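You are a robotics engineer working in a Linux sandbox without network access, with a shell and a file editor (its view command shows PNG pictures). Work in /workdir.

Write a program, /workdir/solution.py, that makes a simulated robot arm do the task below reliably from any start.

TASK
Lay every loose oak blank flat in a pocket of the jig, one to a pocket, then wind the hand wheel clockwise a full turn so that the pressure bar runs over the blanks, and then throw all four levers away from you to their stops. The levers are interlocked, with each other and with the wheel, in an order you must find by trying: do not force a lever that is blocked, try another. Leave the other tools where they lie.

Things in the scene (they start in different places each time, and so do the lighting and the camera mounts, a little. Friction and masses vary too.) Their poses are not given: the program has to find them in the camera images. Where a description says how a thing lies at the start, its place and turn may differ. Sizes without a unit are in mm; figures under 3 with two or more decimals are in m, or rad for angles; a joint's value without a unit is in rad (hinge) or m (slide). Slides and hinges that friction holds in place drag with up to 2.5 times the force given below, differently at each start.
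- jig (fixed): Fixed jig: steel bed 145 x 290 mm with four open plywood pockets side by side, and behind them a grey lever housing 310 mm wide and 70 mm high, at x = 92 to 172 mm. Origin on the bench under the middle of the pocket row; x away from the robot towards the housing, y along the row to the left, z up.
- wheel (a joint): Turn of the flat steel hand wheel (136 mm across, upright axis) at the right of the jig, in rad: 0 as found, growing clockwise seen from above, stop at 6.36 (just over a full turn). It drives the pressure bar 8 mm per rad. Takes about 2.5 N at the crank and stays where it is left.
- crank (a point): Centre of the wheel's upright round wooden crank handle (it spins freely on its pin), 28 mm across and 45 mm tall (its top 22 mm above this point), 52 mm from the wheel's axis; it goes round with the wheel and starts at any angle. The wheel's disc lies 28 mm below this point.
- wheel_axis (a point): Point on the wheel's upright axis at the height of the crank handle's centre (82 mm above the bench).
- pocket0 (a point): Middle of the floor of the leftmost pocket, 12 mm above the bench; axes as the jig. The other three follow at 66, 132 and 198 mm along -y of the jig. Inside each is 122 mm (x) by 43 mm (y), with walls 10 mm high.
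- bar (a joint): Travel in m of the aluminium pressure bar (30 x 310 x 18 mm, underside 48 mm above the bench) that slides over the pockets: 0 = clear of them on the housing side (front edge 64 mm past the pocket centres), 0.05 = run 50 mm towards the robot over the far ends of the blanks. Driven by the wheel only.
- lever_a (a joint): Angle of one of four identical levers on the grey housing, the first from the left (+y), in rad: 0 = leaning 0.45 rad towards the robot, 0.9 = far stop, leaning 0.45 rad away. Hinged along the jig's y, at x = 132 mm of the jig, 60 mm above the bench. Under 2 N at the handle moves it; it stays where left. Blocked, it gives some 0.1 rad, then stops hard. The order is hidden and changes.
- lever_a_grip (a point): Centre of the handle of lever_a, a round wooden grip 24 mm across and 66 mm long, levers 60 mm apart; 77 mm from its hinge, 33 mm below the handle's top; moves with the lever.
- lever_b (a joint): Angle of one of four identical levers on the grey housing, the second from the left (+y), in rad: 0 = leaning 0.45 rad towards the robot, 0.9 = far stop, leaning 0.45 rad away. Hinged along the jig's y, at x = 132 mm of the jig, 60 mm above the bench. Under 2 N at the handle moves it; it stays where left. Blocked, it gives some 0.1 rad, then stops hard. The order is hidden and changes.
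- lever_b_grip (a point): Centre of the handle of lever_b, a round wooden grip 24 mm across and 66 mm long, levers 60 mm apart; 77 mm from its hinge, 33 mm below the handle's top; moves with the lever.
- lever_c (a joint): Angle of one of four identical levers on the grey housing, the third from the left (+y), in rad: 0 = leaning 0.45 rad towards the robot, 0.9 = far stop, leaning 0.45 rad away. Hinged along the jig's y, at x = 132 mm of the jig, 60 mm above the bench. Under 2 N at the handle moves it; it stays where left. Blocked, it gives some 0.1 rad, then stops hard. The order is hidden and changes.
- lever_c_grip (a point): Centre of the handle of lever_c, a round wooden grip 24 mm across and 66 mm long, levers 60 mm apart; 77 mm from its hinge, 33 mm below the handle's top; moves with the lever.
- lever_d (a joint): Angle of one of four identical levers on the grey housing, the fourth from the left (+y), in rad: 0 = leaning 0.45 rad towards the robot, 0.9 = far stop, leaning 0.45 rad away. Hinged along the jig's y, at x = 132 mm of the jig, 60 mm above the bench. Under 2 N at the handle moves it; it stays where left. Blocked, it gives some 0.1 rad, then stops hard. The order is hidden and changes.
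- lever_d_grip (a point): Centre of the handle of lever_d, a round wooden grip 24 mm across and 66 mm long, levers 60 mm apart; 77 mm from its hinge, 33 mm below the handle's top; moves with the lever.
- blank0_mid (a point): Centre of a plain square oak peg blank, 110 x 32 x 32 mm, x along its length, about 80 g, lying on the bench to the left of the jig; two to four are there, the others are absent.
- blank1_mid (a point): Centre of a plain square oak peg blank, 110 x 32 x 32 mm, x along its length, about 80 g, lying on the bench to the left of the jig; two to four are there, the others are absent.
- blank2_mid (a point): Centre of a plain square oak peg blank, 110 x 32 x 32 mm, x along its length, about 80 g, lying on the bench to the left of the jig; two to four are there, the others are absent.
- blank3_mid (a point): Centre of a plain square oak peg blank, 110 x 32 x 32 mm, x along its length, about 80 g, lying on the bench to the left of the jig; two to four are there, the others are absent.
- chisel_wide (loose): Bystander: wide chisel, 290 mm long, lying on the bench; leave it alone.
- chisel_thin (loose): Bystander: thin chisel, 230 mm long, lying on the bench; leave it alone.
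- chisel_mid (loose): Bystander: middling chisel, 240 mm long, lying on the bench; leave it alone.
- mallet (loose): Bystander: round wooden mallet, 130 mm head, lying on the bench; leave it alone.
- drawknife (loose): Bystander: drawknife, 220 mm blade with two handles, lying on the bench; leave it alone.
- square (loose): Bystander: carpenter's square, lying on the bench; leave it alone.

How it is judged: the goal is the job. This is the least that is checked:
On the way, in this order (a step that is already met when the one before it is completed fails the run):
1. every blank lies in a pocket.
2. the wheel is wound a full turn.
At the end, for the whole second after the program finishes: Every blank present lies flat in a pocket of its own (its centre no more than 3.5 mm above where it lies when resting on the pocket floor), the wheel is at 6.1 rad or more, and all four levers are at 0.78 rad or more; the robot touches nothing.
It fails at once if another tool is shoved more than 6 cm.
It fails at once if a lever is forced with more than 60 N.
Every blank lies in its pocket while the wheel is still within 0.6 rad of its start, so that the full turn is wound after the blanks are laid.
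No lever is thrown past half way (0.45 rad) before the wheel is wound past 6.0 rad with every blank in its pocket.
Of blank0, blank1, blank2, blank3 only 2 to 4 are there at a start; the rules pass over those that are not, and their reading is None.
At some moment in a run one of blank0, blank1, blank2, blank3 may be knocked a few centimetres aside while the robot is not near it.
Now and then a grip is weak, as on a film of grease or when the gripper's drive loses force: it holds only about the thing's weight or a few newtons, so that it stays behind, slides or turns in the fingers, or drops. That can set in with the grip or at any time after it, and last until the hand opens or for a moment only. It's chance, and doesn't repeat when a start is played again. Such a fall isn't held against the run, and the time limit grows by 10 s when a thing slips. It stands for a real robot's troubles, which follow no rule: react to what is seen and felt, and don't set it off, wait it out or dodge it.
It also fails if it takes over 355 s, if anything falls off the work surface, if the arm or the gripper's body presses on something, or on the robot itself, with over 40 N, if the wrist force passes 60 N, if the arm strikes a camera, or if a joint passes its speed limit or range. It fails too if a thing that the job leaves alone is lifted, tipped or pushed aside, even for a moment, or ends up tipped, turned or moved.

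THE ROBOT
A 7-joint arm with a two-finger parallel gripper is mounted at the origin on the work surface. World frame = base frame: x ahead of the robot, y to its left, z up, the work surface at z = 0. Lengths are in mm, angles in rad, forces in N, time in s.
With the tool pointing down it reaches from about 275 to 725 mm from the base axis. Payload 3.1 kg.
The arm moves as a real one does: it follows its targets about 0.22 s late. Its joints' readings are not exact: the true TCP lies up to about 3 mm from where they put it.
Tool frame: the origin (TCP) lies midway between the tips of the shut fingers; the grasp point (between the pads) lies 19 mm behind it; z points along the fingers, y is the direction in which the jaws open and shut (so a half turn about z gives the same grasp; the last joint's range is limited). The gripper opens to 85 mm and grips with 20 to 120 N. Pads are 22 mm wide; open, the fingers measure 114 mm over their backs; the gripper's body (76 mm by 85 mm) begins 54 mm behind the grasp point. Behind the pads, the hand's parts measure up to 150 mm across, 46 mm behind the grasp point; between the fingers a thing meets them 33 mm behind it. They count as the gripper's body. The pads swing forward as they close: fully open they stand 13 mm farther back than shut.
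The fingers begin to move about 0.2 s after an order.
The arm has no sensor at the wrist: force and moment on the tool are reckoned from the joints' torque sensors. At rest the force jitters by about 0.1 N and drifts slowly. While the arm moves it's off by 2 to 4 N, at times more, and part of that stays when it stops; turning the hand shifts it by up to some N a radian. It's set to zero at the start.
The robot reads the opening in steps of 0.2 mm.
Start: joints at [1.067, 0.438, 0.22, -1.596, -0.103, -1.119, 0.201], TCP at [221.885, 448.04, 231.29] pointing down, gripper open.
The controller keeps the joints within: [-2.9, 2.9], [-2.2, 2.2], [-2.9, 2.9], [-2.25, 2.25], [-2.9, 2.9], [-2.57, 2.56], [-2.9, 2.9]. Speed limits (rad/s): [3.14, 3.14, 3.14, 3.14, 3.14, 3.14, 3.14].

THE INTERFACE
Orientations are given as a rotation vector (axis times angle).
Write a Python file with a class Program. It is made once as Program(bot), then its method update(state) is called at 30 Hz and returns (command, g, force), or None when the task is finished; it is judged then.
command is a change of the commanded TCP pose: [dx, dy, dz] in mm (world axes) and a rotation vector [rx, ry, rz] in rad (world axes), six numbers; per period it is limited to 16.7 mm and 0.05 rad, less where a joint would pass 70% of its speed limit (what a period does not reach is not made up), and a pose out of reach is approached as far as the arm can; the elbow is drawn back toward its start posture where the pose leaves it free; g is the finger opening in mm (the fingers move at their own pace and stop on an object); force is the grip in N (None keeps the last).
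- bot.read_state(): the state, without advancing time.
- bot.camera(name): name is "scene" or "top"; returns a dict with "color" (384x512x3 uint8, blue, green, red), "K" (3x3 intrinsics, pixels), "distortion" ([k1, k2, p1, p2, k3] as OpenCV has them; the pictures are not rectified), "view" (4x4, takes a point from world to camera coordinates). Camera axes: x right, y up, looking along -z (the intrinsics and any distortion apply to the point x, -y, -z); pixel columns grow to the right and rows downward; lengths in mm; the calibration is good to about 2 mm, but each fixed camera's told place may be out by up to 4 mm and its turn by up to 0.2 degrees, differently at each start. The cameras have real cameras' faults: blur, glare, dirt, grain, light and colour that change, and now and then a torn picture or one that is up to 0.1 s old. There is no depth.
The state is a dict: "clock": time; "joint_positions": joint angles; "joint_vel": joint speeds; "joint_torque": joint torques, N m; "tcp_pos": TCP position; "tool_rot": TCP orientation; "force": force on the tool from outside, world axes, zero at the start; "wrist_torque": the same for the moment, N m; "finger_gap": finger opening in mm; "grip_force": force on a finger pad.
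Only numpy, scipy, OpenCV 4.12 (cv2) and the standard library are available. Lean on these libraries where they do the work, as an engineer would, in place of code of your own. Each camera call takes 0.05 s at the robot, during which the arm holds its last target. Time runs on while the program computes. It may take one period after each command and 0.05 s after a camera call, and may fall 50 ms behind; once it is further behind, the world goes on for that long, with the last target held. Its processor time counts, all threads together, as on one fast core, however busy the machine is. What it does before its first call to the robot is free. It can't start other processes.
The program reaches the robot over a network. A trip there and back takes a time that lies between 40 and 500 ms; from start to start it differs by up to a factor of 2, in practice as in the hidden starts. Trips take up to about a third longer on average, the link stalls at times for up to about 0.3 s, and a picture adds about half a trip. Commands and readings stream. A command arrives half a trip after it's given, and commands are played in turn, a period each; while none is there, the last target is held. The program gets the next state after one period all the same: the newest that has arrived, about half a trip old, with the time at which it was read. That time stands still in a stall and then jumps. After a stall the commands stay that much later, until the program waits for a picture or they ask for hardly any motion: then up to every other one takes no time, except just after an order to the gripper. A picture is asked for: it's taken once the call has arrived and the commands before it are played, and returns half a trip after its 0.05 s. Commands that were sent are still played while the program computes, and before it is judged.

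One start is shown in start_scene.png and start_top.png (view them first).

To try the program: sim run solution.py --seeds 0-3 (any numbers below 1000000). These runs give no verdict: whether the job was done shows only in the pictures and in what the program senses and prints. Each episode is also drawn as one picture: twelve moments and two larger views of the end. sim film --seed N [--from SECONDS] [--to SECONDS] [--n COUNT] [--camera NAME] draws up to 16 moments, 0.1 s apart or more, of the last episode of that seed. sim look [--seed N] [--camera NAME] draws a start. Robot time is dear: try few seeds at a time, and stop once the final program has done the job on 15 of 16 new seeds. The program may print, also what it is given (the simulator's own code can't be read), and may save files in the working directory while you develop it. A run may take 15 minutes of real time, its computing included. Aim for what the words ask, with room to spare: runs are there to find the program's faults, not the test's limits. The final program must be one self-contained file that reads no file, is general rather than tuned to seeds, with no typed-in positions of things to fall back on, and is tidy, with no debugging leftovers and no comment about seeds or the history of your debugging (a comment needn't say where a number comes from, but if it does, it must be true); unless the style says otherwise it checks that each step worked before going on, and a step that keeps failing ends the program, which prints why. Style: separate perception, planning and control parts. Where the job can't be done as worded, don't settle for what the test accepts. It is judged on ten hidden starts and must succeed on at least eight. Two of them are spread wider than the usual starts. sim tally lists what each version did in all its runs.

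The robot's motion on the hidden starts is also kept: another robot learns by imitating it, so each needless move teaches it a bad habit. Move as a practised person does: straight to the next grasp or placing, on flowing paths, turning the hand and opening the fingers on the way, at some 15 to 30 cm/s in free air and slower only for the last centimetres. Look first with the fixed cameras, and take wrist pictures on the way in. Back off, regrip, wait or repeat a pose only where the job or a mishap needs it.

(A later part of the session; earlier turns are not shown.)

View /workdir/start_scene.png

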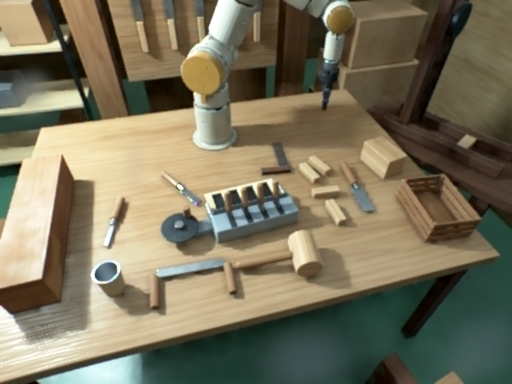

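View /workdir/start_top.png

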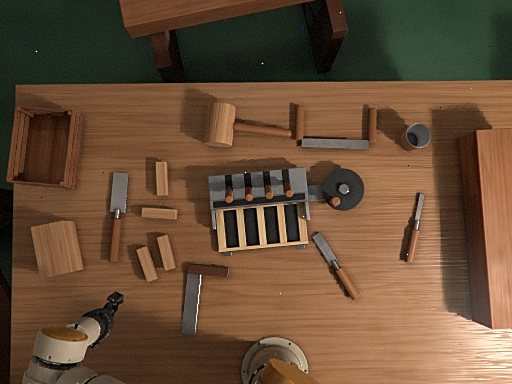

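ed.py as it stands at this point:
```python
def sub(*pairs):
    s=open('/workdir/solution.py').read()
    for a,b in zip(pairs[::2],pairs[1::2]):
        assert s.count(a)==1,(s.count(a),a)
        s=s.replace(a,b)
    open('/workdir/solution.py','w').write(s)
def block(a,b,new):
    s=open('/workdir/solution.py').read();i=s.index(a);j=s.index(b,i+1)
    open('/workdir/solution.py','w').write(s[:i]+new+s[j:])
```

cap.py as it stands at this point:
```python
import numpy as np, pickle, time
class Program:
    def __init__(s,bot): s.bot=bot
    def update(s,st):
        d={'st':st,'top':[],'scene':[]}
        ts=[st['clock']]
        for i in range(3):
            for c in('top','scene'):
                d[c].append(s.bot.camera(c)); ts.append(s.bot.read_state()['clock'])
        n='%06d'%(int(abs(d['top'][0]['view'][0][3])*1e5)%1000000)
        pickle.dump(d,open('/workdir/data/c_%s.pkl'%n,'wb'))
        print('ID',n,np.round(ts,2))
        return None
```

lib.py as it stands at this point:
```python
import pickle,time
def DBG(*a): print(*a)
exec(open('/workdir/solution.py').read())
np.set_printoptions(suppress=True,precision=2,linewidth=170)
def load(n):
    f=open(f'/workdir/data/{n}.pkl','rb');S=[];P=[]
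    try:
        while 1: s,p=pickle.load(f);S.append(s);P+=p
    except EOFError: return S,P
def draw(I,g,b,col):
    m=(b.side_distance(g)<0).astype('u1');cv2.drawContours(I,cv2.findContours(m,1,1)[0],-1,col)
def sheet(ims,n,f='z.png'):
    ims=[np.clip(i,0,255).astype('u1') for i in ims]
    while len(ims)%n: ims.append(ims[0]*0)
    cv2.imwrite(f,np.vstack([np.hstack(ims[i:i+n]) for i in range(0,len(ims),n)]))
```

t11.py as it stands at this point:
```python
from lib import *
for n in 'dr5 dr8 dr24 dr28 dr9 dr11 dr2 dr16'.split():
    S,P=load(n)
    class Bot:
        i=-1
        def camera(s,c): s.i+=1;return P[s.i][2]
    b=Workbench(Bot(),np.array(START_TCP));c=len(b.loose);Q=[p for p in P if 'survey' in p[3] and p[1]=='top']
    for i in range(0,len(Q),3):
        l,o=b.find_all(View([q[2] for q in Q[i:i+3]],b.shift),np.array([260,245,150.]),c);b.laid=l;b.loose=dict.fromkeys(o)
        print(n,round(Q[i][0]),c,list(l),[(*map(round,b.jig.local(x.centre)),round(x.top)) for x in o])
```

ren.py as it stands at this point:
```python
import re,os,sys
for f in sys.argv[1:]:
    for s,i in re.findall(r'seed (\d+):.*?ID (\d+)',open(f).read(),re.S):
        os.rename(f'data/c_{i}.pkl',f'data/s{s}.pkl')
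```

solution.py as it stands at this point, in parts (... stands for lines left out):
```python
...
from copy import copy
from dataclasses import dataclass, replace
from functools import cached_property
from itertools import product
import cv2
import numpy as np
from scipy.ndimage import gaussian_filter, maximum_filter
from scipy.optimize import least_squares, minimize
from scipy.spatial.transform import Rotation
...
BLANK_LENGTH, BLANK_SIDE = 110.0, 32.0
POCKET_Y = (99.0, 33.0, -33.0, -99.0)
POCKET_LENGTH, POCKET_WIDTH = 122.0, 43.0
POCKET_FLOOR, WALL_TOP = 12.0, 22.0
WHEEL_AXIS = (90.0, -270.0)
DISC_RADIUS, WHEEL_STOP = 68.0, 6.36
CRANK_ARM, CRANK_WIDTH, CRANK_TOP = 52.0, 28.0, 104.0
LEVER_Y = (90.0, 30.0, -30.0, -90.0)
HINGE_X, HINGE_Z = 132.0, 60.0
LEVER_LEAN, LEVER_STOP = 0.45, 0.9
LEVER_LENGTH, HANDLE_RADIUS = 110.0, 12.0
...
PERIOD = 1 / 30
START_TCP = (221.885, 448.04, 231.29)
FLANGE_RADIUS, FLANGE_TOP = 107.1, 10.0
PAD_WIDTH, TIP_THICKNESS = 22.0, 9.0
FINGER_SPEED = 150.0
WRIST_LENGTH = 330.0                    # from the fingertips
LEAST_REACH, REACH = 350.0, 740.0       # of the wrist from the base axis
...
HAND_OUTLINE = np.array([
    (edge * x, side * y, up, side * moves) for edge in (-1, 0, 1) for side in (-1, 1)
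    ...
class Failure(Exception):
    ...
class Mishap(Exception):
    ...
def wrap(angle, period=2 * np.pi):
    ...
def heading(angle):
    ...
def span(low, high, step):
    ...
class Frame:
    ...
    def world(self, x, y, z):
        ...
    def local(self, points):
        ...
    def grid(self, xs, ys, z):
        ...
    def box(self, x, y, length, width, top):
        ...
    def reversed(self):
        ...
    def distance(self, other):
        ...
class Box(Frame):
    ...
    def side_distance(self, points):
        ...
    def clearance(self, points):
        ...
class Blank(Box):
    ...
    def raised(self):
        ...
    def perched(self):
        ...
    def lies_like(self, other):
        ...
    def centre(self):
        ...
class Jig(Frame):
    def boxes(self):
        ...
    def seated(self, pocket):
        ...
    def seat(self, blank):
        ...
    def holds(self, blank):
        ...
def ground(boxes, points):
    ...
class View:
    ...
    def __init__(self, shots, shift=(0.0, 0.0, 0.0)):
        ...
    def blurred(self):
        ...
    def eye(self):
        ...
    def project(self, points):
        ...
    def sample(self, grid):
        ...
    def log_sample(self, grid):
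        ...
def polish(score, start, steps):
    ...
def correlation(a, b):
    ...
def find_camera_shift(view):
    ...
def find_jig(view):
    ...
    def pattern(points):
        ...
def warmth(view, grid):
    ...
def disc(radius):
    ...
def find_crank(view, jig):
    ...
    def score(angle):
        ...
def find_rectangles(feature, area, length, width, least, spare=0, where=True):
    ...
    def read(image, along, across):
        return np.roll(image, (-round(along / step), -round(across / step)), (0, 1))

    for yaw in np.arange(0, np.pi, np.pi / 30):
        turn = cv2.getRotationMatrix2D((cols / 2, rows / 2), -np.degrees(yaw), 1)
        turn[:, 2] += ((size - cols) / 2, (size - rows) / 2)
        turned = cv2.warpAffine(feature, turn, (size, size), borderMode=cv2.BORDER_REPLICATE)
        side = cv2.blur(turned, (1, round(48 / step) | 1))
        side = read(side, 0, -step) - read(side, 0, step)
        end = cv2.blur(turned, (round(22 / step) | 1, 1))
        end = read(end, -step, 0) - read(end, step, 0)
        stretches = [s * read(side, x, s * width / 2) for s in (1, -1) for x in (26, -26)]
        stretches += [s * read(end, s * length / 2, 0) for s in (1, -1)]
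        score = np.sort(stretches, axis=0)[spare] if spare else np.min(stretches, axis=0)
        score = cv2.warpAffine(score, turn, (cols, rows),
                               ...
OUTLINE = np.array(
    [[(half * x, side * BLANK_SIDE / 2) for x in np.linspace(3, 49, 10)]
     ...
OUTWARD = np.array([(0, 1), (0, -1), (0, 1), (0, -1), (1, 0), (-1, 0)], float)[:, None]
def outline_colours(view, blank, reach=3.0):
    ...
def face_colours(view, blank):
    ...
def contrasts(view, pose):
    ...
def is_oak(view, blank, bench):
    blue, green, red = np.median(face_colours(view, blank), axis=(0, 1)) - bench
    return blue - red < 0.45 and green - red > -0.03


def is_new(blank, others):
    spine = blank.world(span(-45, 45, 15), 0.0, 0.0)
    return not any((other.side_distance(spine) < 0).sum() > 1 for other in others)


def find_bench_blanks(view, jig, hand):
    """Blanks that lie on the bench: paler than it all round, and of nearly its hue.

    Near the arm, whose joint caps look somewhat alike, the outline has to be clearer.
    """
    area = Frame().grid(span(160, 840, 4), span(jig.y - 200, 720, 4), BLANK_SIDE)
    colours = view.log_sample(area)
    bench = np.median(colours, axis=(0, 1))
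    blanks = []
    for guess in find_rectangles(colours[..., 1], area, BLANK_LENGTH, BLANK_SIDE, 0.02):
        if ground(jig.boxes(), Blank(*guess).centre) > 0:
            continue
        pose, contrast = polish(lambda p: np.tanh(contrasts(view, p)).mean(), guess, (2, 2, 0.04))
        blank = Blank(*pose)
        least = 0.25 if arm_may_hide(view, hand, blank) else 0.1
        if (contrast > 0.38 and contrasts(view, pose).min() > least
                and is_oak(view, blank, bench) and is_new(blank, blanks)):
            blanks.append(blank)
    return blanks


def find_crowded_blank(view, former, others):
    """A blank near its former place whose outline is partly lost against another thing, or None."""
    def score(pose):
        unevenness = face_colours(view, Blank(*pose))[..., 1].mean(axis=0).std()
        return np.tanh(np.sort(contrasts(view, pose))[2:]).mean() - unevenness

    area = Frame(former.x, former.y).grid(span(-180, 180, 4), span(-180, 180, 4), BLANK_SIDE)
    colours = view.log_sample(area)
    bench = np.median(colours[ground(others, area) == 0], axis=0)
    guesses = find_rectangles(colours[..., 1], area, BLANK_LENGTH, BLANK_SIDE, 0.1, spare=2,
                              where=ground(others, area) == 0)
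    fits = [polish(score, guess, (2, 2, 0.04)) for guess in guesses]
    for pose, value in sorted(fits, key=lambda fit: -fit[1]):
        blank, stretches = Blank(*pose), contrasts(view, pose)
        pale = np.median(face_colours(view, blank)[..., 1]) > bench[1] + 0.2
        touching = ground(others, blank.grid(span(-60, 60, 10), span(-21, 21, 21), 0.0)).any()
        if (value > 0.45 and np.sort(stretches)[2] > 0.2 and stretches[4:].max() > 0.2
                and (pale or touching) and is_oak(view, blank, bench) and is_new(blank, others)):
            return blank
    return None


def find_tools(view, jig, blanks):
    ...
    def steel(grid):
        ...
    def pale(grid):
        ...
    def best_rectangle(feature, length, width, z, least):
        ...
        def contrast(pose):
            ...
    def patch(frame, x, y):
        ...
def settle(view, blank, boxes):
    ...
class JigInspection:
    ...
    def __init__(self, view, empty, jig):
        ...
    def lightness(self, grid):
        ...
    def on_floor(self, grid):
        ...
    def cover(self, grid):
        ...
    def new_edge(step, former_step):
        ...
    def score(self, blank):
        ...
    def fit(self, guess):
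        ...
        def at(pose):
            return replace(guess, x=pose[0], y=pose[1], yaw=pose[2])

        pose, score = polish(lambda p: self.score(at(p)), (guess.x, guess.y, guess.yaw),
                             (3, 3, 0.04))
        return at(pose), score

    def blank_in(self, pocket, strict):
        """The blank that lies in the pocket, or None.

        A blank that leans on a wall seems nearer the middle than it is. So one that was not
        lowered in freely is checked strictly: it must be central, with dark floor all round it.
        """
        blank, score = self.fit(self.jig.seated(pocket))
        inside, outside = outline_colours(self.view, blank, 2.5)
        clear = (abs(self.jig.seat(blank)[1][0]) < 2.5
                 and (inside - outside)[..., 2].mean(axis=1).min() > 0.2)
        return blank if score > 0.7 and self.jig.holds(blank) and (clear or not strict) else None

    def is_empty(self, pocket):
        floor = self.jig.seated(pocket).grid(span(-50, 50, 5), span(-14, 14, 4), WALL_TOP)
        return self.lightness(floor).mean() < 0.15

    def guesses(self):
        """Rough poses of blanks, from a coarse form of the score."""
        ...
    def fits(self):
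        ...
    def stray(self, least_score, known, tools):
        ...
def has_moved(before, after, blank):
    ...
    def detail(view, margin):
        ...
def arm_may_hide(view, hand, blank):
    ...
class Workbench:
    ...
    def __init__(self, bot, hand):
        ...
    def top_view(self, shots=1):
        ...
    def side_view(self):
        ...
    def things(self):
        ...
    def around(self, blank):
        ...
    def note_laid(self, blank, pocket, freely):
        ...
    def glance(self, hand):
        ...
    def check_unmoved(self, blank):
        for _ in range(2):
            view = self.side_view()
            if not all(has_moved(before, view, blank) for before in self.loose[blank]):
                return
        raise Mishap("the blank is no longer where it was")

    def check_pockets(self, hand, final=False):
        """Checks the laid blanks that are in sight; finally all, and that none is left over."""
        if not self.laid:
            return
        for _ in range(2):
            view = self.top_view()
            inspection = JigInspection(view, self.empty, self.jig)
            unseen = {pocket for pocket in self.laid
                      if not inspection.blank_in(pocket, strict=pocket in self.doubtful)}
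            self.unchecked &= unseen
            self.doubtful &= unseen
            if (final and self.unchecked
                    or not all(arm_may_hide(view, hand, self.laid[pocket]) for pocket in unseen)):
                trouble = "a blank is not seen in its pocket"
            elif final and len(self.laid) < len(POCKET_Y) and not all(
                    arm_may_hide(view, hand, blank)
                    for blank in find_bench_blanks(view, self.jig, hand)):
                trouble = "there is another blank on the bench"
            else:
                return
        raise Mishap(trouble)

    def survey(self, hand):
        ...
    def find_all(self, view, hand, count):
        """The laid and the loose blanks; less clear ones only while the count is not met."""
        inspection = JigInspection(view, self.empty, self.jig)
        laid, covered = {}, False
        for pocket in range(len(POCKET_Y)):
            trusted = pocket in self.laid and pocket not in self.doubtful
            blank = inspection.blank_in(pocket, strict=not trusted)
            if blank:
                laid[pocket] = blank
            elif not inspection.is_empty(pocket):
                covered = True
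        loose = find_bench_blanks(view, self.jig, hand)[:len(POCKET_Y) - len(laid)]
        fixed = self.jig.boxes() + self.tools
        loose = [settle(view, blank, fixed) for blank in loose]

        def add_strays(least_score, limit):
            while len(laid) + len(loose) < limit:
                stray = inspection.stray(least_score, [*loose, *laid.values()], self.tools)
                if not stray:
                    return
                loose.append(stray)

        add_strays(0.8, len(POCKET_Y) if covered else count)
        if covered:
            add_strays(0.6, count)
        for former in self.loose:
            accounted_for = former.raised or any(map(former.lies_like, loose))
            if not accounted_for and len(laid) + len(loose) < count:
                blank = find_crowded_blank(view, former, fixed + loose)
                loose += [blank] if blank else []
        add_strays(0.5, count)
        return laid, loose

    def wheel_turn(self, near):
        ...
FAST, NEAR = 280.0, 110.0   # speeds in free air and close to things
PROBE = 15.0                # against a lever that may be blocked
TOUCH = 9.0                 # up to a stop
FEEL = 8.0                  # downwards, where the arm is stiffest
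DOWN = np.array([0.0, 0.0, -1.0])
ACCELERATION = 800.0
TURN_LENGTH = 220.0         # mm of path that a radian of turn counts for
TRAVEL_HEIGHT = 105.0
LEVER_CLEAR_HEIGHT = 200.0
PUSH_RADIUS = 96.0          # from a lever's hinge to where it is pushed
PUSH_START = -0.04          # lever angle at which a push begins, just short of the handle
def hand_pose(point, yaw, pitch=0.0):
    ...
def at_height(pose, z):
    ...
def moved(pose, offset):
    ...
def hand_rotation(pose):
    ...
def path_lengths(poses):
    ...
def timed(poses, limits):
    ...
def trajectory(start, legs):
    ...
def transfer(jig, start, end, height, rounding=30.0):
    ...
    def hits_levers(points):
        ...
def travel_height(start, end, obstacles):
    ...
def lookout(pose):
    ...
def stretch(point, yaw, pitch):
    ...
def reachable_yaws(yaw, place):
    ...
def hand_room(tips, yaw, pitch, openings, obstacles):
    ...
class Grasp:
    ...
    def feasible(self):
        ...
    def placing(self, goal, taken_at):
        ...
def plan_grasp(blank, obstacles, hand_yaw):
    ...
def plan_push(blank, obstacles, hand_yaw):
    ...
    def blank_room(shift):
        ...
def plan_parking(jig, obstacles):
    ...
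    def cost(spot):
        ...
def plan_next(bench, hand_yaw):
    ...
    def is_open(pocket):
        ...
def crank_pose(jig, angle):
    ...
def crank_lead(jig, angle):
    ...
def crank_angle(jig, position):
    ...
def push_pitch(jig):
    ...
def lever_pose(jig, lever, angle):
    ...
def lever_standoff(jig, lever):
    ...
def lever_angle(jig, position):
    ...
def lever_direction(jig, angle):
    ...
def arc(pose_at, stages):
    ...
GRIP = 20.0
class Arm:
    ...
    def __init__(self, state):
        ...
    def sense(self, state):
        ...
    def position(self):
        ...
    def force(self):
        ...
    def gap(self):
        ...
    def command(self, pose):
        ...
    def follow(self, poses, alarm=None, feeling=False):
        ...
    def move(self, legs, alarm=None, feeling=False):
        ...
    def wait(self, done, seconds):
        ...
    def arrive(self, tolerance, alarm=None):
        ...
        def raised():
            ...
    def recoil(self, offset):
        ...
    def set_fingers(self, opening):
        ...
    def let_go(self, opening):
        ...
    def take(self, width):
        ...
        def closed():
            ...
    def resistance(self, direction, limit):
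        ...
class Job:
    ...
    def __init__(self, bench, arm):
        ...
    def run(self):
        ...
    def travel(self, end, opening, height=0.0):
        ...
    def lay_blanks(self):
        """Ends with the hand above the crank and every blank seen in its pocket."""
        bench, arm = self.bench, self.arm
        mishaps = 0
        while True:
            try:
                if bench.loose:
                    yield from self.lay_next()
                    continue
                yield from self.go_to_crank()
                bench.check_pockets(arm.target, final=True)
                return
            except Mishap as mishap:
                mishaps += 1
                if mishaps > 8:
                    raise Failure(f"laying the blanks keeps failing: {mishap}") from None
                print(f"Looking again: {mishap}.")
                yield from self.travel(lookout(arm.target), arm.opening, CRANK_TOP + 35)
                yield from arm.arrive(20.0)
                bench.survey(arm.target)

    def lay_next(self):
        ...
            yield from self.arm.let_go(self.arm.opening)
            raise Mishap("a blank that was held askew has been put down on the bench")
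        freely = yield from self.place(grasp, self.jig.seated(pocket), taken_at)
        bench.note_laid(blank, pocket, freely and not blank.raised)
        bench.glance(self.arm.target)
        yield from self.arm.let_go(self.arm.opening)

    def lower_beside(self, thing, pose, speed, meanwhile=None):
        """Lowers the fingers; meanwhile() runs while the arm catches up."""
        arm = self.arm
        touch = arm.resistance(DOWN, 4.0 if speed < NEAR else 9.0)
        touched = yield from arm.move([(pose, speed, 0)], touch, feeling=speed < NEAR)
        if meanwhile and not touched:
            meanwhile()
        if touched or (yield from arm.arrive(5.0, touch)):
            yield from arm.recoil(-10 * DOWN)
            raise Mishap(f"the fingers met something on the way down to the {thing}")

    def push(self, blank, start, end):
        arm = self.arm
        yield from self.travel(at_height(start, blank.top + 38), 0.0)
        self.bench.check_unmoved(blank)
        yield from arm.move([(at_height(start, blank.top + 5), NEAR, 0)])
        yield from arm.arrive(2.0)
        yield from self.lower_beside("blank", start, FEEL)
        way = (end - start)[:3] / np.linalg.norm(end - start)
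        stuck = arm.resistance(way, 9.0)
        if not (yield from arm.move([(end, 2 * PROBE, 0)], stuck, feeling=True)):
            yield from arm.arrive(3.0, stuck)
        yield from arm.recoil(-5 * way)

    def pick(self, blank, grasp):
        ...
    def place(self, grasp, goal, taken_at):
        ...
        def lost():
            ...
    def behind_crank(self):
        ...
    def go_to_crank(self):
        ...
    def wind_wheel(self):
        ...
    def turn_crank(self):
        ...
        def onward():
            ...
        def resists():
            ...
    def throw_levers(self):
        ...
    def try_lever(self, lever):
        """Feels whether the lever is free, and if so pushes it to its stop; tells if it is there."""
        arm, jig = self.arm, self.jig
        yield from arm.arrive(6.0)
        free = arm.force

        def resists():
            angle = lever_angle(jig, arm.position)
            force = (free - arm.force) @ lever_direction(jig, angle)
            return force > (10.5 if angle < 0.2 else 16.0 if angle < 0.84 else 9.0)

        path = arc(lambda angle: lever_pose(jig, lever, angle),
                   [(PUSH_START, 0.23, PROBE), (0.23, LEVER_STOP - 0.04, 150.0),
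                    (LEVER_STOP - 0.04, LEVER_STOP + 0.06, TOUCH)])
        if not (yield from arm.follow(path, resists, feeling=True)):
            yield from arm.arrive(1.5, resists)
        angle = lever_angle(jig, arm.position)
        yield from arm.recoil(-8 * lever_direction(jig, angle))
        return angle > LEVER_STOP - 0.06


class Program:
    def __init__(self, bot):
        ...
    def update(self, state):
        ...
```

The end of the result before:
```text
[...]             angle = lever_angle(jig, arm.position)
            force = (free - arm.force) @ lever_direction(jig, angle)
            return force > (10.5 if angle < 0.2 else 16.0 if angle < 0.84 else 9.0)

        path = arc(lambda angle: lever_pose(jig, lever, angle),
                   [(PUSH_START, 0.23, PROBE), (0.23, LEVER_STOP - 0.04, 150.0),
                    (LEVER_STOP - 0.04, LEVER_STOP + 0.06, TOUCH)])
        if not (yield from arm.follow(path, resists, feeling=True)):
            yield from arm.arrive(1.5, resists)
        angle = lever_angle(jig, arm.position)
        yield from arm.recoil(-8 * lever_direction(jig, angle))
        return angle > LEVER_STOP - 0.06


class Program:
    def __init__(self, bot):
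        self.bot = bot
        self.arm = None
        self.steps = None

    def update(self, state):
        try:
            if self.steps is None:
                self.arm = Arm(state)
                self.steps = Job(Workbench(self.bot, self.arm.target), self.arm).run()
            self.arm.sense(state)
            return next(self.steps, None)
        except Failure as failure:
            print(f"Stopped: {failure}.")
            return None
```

```bash
cd /workdir; python3 - <<'E'
from ed import *
block('    def blank_in(','    def is_empty','''    def blank_in(self, pocket, doubtful, fallen=False):
        """The blank that lies in the pocket, or None.

        A blank that leans on a wall seems nearer the middle than it is. So one that may have met
        a wall must be central, and one that fell in must also show dark floor all round it.
        """
        blank, score = self.fit(self.jig.seated(pocket))
        if score < 0.7 or not self.jig.holds(blank):
            return None
        if (doubtful or fallen) and abs(self.jig.seat(blank)[1][0]) > 2.7:
            return None
        inside, outside = outline_colours(self.view, blank, 2.5)
        if fallen and (inside - outside)[..., 2].mean(axis=1).min() < 0.25:
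            return None
        return blank

''')
sub('strict=pocket in self.doubtful','pocket in self.doubtful','''            trusted = pocket in self.laid and pocket not in self.doubtful
            blank = inspection.blank_in(pocket, strict=not trusted)''','''            blank = inspection.blank_in(pocket, pocket in self.doubtful, pocket not in self.laid)''',
'Feels whether the lever is free, and if so pushes it to its stop; tells if it is there.','Feels if the lever is free and then pushes it to its stop; tells if it got there.')
E
python3 - <<'E'
import ast,re
s=open('/workdir/solution.py').read();t=ast.parse(s)
names={n.name for n in ast.walk(t) if isinstance(n,(ast.FunctionDef,ast.ClassDef))}|{n.id for n in ast.walk(t) if isinstance(n,ast.Name)}
print('used once:',[n for n in names if len(re.findall(r'\b'+n+r'\b',s))==1], 'DBG' in s)
E
sim run solution.py --seeds 100-107
```

```text
used once: ['staticmethod', 'filter', 'update', 'Program'] False
seed 100: ran (71.75 s, 0.6 s of it while the program computed)
  peaks (forces smoothed over 0.04 s; joint_speed as a share of its limit): {'wrist_N': 29.99, 'joint_speed': 0.24}
  printed:
    Done: 3 blanks laid, wheel wound 6.36 rad, four levers thrown.
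seed 101: ran (73.95 s, 0.55 s of it while the program computed)
  peaks (forces smoothed over 0.04 s; joint_speed as a share of its limit): {'wrist_N': 25.4, 'joint_speed': 0.28}
  printed:
    Done: 3 blanks laid, wheel wound 6.38 rad, four levers thrown.
seed 102: stopped at 37.70 s: the force at the wrist passed 60 N (37.7 s, 1.55 s of it while the program computed)
  peaks (forces smoothed over 0.04 s; joint_speed as a share of its limit): {'wrist_N': 61.52, 'joint_speed': 0.34}
  printed:
    A blank has moved by 46 mm.
seed 103: ran (65.51 s, 0.41 s of it while the program computed)
  peaks (forces smoothed over 0.04 s; joint_speed as a share of its limit): {'wrist_N': 23.68, 'joint_speed': 0.46}
  printed:
    Done: 2 blanks laid, wheel wound 6.36 rad, four levers thrown.
seed 104: stopped at 39.11 s: the force at the wrist passed 60 N (39.11 s, 1.47 s of it while the program computed)
  peaks (forces smoothed over 0.04 s; joint_speed as a share of its limit): {'wrist_N': 60.58, 'joint_speed': 0.31}
seed 105: ran (83.33 s, 0.41 s of it while the program computed)
  peaks (forces smoothed over 0.04 s; joint_speed as a share of its limit): {'wrist_N': 25.86, 'joint_speed': 0.33}
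  printed:
    A blank has moved by 46 mm.
    Done: 4 blanks laid, wheel wound 6.37 rad, four levers thrown.
seed 106: ran (82.24 s, 0.4 s of it while the program computed)
  peaks (forces smoothed over 0.04 s; joint_speed as a share of its limit): {'wrist_N': 24.03, 'joint_speed': 0.5}
  printed:
    Done: 4 blanks laid, wheel wound 6.37 rad, four levers thrown.
seed 107: ran (65.11 s, 0.34 s of it while the program computed)
  peaks (forces smoothed over 0.04 s; joint_speed as a share of its limit): {'wrist_N': 26.36, 'joint_speed': 0.36}
  printed:
    Done: 2 blanks laid, wheel wound 6.36 rad, four levers thrown.
seed 100 drawn, picture: /workdir/pics/film_80_100.png
seed 101 drawn, picture: /workdir/pics/film_80_101.png
seed 102 drawn, picture: /workdir/pics/film_80_102.png
seed 103 drawn, picture: /workdir/pics/film_80_103.png
seed 104 drawn, picture: /workdir/pics/film_80_104.png
seed 105 drawn, picture: /workdir/pics/film_80_105.png
seed 106 drawn, picture: /workdir/pics/film_80_106.png
seed 107 drawn, picture: /workdir/pics/film_80_107.png
8 run
```

View /workdir/pics/film_80_102.png

View /workdir/pics/film_80_104.png

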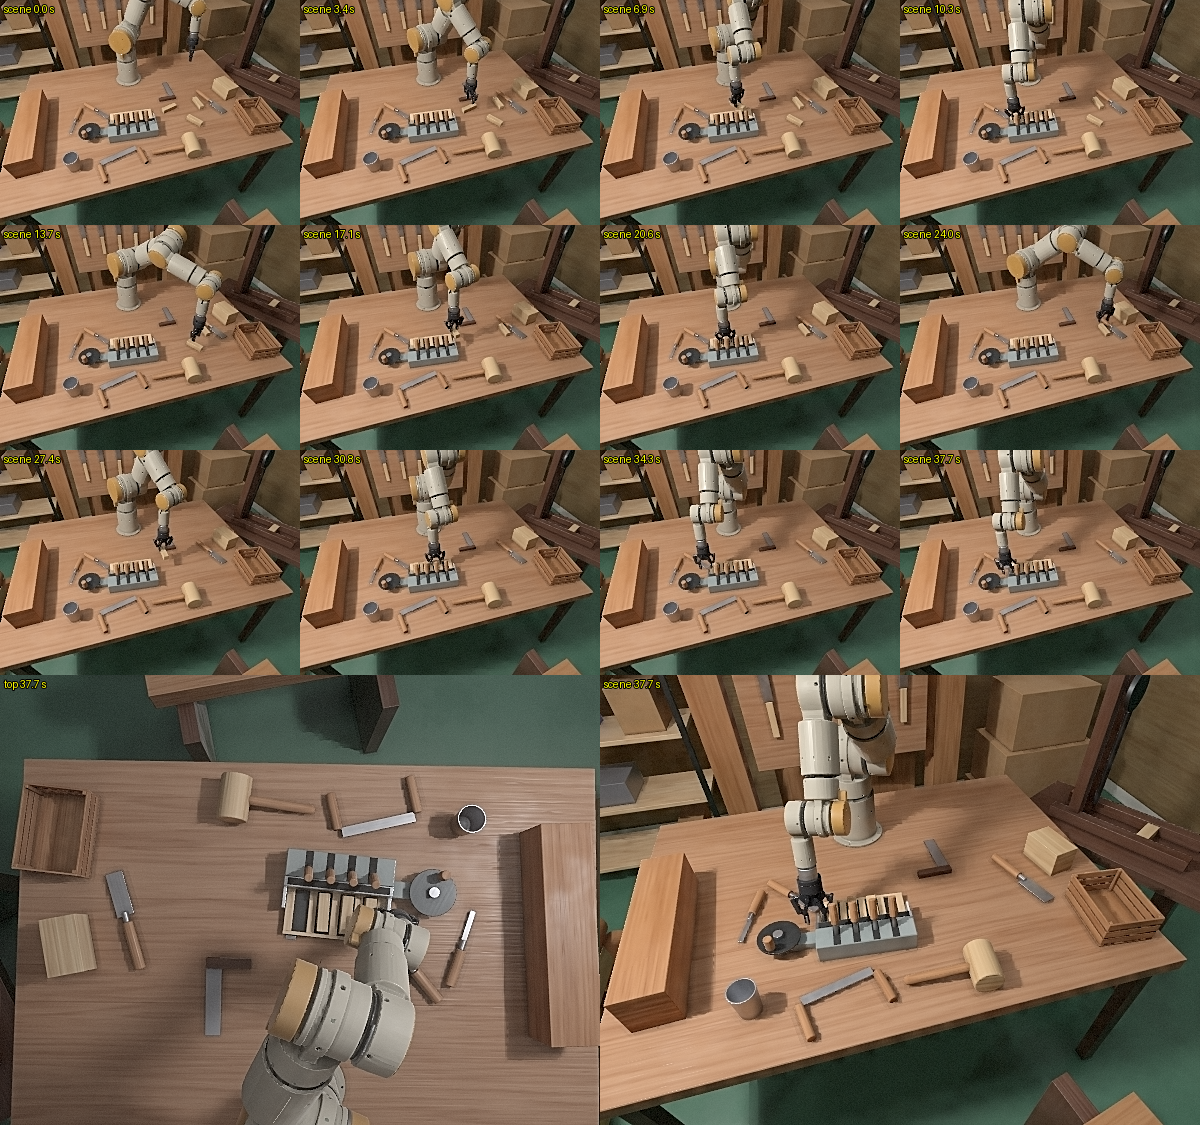

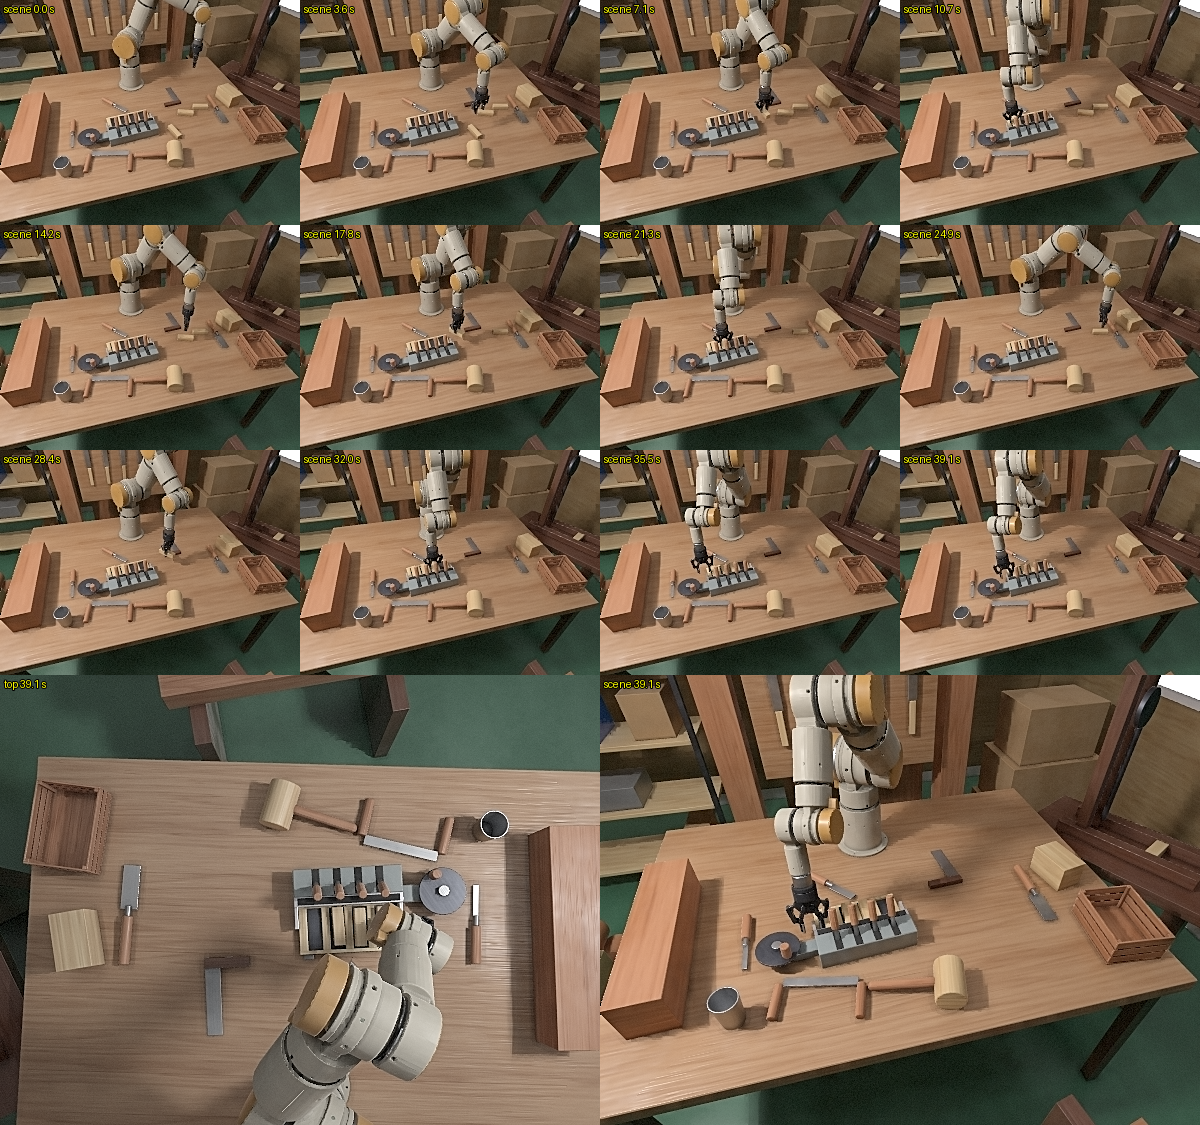

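```bash
cd /workdir; sim run cap.py --seeds 102,104 > cap2.log; sim run cap.py --seeds 30-75 >> cap2.log; python3 ren.py cap2.log; cat > t12.py <<'E'
from lib import *
ims=[]
for s in [102,104,*range(30,76)]:
    d=pickle.load(open(f'data/s{s}.pkl','rb'));v=View(d['top']);v.shift=find_camera_shift(v);j=find_jig(v)
    B=find_bench_blanks(v,j,np.array(START_TCP));T=find_tools(v,j,B)
    g=Frame().grid(-span(-880,-230,3.6),-span(-640,330,3.6),32.);I=v.sample(g).clip(0,255).astype('u1');be=np.median(v.log_sample(g),(0,1))
    if find_crank(v,j) is None or len(T)!=6 or not v.shift.any(): print(s,'PROBLEM',len(T),v.shift)
    for b in B:
        c=contrasts(v,(b.x,b.y,b.yaw));f=np.median(face_colours(v,b),(0,1))-be;G=plan_grasp(b,j.boxes()+T,0)
        if np.tanh(c).mean()<.56 or c.min()<.3 or j.local(b.centre)[1]<190 or not G.feasible or f[0]-f[2]>.3: print(s,np.round(j.local(b.centre)),c,np.tanh(c).mean().round(2),f,round(G.clearance))
        draw(I,g,b,(0,255,0))
    for b in T: draw(I,g,b,(255,0,0))
    cv2.putText(I,str(s),(2,12),0,.4,(255,255,255));ims.append(I)
sheet(ims,6)
E
python3 t12.py
```

View /workdir/z.png

```text
102 [  58. -170.] [0.13 1.05 0.45 0.8  0.2  0.45] 0.43 [0.47 0.32 0.11] -4
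104 [  57. -170.] [0.16 1.61 0.72 1.36 0.16 1.53] 0.61 [0.32 0.22 0.03] -4
47 [-156.  181.] [2.02 1.24 1.63 0.78 1.6  0.85] 0.83 [0.45 0.43 0.36] 12
56 [212. 394.] [0.7  1.69 0.67 1.24 1.18 1.63] 0.79 [0.44 0.35 0.07] 12
56 [ 78. 289.] [1.95 0.78 1.58 0.8  1.2  0.73] 0.78 [0.47 0.36 0.07] 12
56 [-131.  458.] [0.72 1.49 0.8  1.38 1.13 0.66] 0.74 [0.39 0.32 0.07] 12
```

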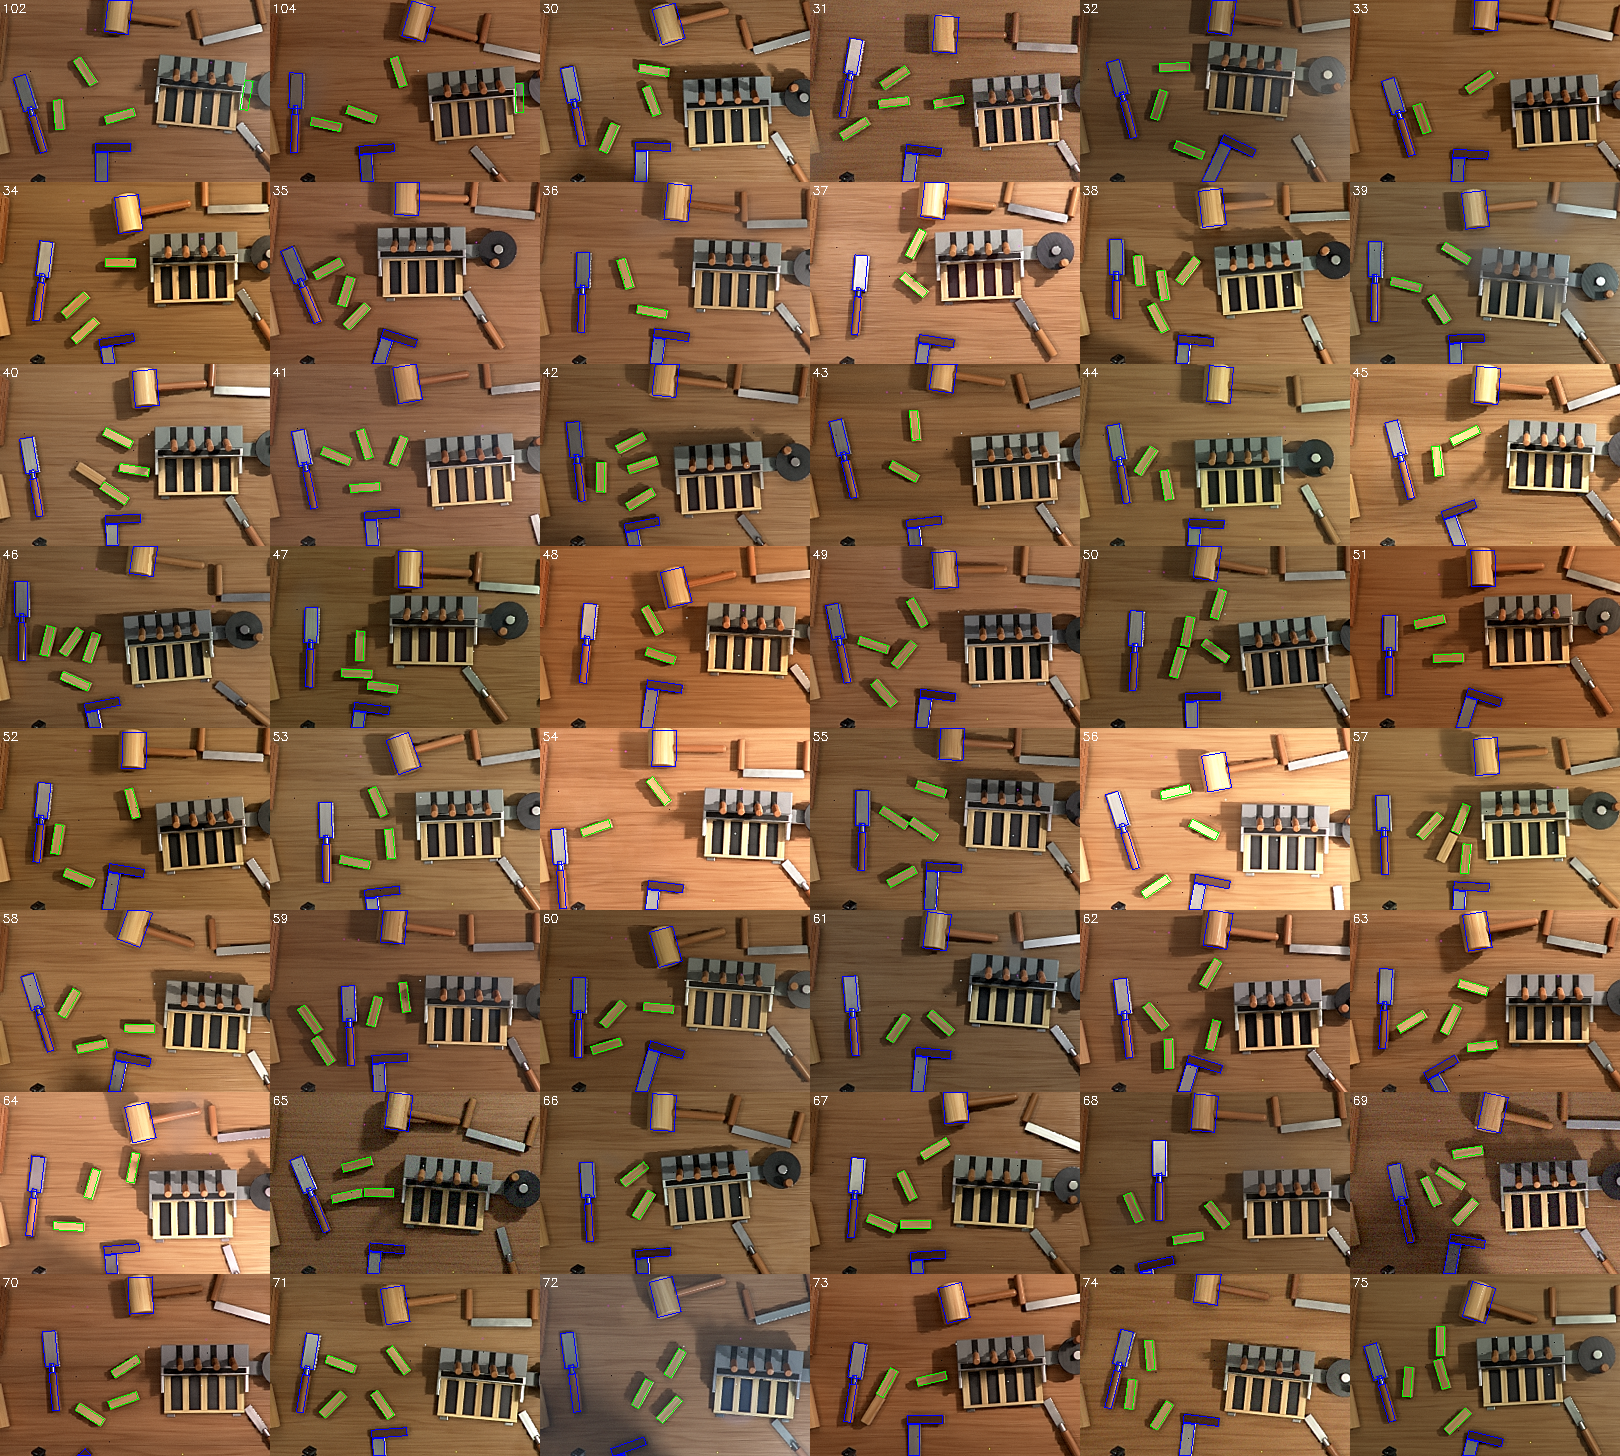

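```bash
cd /workdir; python3 - <<'E'
from ed import *
block('def find_bench_blanks','def find_crowded_blank','''def find_bench_blanks(view, jig, hand):
    """Blanks on the bench to the left of the jig: paler than it all round, and of nearly its hue.

    One end may be lost against another blank. Near the arm, whose joint caps look somewhat
    alike, the outline has to be clearer.
    """
    area = Frame().grid(span(160, 840, 4), span(jig.y, 720, 4), BLANK_SIDE)
    colours = view.log_sample(area)
    bench = np.median(colours, axis=(0, 1))
    where = (jig.local(area)[1] > 90) & (ground(jig.boxes(), area) == 0)
    guesses = find_rectangles(colours[..., 1], area, BLANK_LENGTH, BLANK_SIDE, 0.08, 1, where)
    fits = [polish(lambda p: np.tanh(contrasts(view, p)).mean(), guess, (2, 2, 0.04))
            for guess in guesses]
    candidates = {}
    for pose, contrast in sorted(fits, key=lambda fit: -fit[1]):
        blank = Blank(*pose)
        if contrast > 0.38 and is_oak(view, blank, bench) and is_new(blank, candidates):
            candidates[blank] = contrasts(view, pose)

    def is_clear(blank):
        stretches = candidates[blank]
        if stretches.min() > (0.25 if arm_may_hide(view, hand, blank) else 0.1):
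            return True
        faint = blank.world(*OUTLINE[stretches.argmin()].T, 0.0)
        return np.sort(stretches)[1] > 0.3 and any(
            other.side_distance(faint).min() < 8 for other in candidates if other is not blank)

    return list(filter(is_clear, candidates))


''')
sub('blue - red < 0.45','blue - red < 0.52','''        score = np.sort(stretches, axis=0)[spare] if spare else np.min(stretches, axis=0)
''','''        weakest = [np.inf] * (spare + 1)
        for rest in stretches:
            for i, kept in enumerate(weakest):
                weakest[i], rest = np.minimum(kept, rest), np.maximum(kept, rest)
''','cv2.warpAffine(score, turn','cv2.warpAffine(weakest[-1], turn')
E
sed -i 's/\[102,104,\*range(30,76)\]/[102,104,*range(76)]/; s/span(-640,330,3.6)/span(-660,-40,3.6)/; s/sheet(ims,6)/sheet(ims,10)/; s/^    for b in B:$/    t=time.time();n=[len(find_bench_blanks(View([x],v.shift),j,np.array(START_TCP))) for x in d["top"]]\n    if set(n)!={len(B)} or s==0: print(s,"single",n,len(B),(time.time()-t)\/3)\n&/' t12.py; python3 t12.py; python3 t11.py | md5sum; python3 t11.py | cut -c1-90 | head -18
cat > t13.py <<'E'
from lib import *
import glob
for f in sorted(glob.glob('data/run*.pkl')+glob.glob('data/dr*.pkl')):
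    S,P=load(f[5:-4]);v=View([p[2] for p in P[:3]]);v.shift=find_camera_shift(v);j=find_jig(v);o=[]
    for p in P:
        if p[1]=='top' and ('glance' in p[3] or 'check_pockets' in p[3] and 'lower_beside' not in p[3]):
            h=min(S,key=lambda s:abs(s[0]['clock']-p[0]))[1];o.append(len(find_bench_blanks(View([p[2]],v.shift),j,h)))
    print(f[5:-4],o,end='; ')
E
python3 t13.py
```

View /workdir/z.png

```text
0 single [3, 3, 3] 3 0.19634254773457846
13 single [4, 3, 3] 3 0.22526025772094727
19 [112. 358.] [0.85 0.33 0.81 0.25 1.27 0.63] 0.56 [0.21 0.23 0.21] 12
40 [ 10. 390.] [ 1.35  0.85  1.5   0.8   0.52 -0.04] 0.59 [0.3  0.33 0.3 ] 12
47 [-156.  181.] [2.02 1.24 1.63 0.78 1.6  0.85] 0.83 [0.52 0.48 0.4 ] 12
56 [211. 394.] [0.7  1.7  0.67 1.23 1.18 1.63] 0.79 [0.49 0.38 0.09] 12
56 [ 78. 289.] [1.95 0.78 1.6  0.8  1.2  0.73] 0.78 [0.52 0.4  0.09] 12
56 [-131.  458.] [0.72 1.5  0.8  1.38 1.15 0.65] 0.74 [0.44 0.36 0.09] 12
73 [-53. 476.] [ 0.86  1.56  0.93  1.76  1.3  -0.28] 0.65 [0.39 0.35 0.24] 12
4f87625c8428de8ed86d97114e6bb3fa  -
dr5 9 4 [] [(-15, 554, 32), (-107, 451, 32), (95, 377, 32), (-38, 122, 54)]
dr5 31 4 [0] [(10, 186, 32), (-15, 554, 32), (-107, 451, 32)]
dr5 49 4 [0] [(-15, 554, 32), (-58, 194, 32), (0, -100, 44)]
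dr5 65 4 [0] [(-15, 554, 32), (0, -100, 44), (1, -39, 44)]
dr5 77 4 [0] [(-15, 554, 32), (0, -100, 44), (1, -37, 44)]
dr8 9 3 [] [(237, 308, 32), (133, 334, 32), (3, 97, 44)]
dr8 26 3 [] [(2, 225, 32), (242, 382, 32), (133, 334, 32)]
dr8 33 3 [] [(242, 381, 32), (133, 334, 32), (-1, 97, 44)]
dr8 50 3 [] [(-1, 225, 32), (242, 382, 32), (133, 334, 32)]
dr8 58 3 [] [(242, 381, 32), (133, 334, 32), (-21, 57, 54)]
dr24 10 3 [] [(128, 213, 32), (86, 432, 32), (-12, 86, 54)]
dr24 21 3 [] [(128, 213, 32), (86, 432, 32), (-12, 87, 54)]
dr24 50 3 [0, 2] [(134, 172, 32)]
dr24 63 3 [0, 2] [(184, 170, 32)]
dr24 72 3 [0, 2] [(182, 171, 32)]
dr28 9 3 [1] [(-18, 538, 32), (84, 503, 32)]
dr28 28 3 [1, 2] [(-21, 138, 54)]
dr9 10 4 [] [(-21, 380, 32), (106, 369, 32), (51, 519, 32), (-2, 184, 43)]
dr11 [3, 2, 2, 2, 0, 1, 1, 0, 0]; dr16 [0, 1, 0, 0]; dr2 [3, 1, 2, 2, 0, 1, 1, 0, 0]; dr24 [2, 0, 0]; dr28 [1, 0]; dr5 [3, 2, 1]; dr8 [2, 1, 0]; dr9 [3, 2, 1, 0]; run0 [2, 1, 0]; run12 [2, 1, 1, 0, 0]; run14 [1, 1, 0]; run19 [3, 1, 2, 0, 1, 0, 0]; run22 [1, 1, 0]; run24 [2, 1, 1, 0, 0]; run27 [3, 1, 1, 2, 2, 1, 0, 0]; run3 [1, 0, 0]; run6 [2, 0, 1, 1, 0];
```

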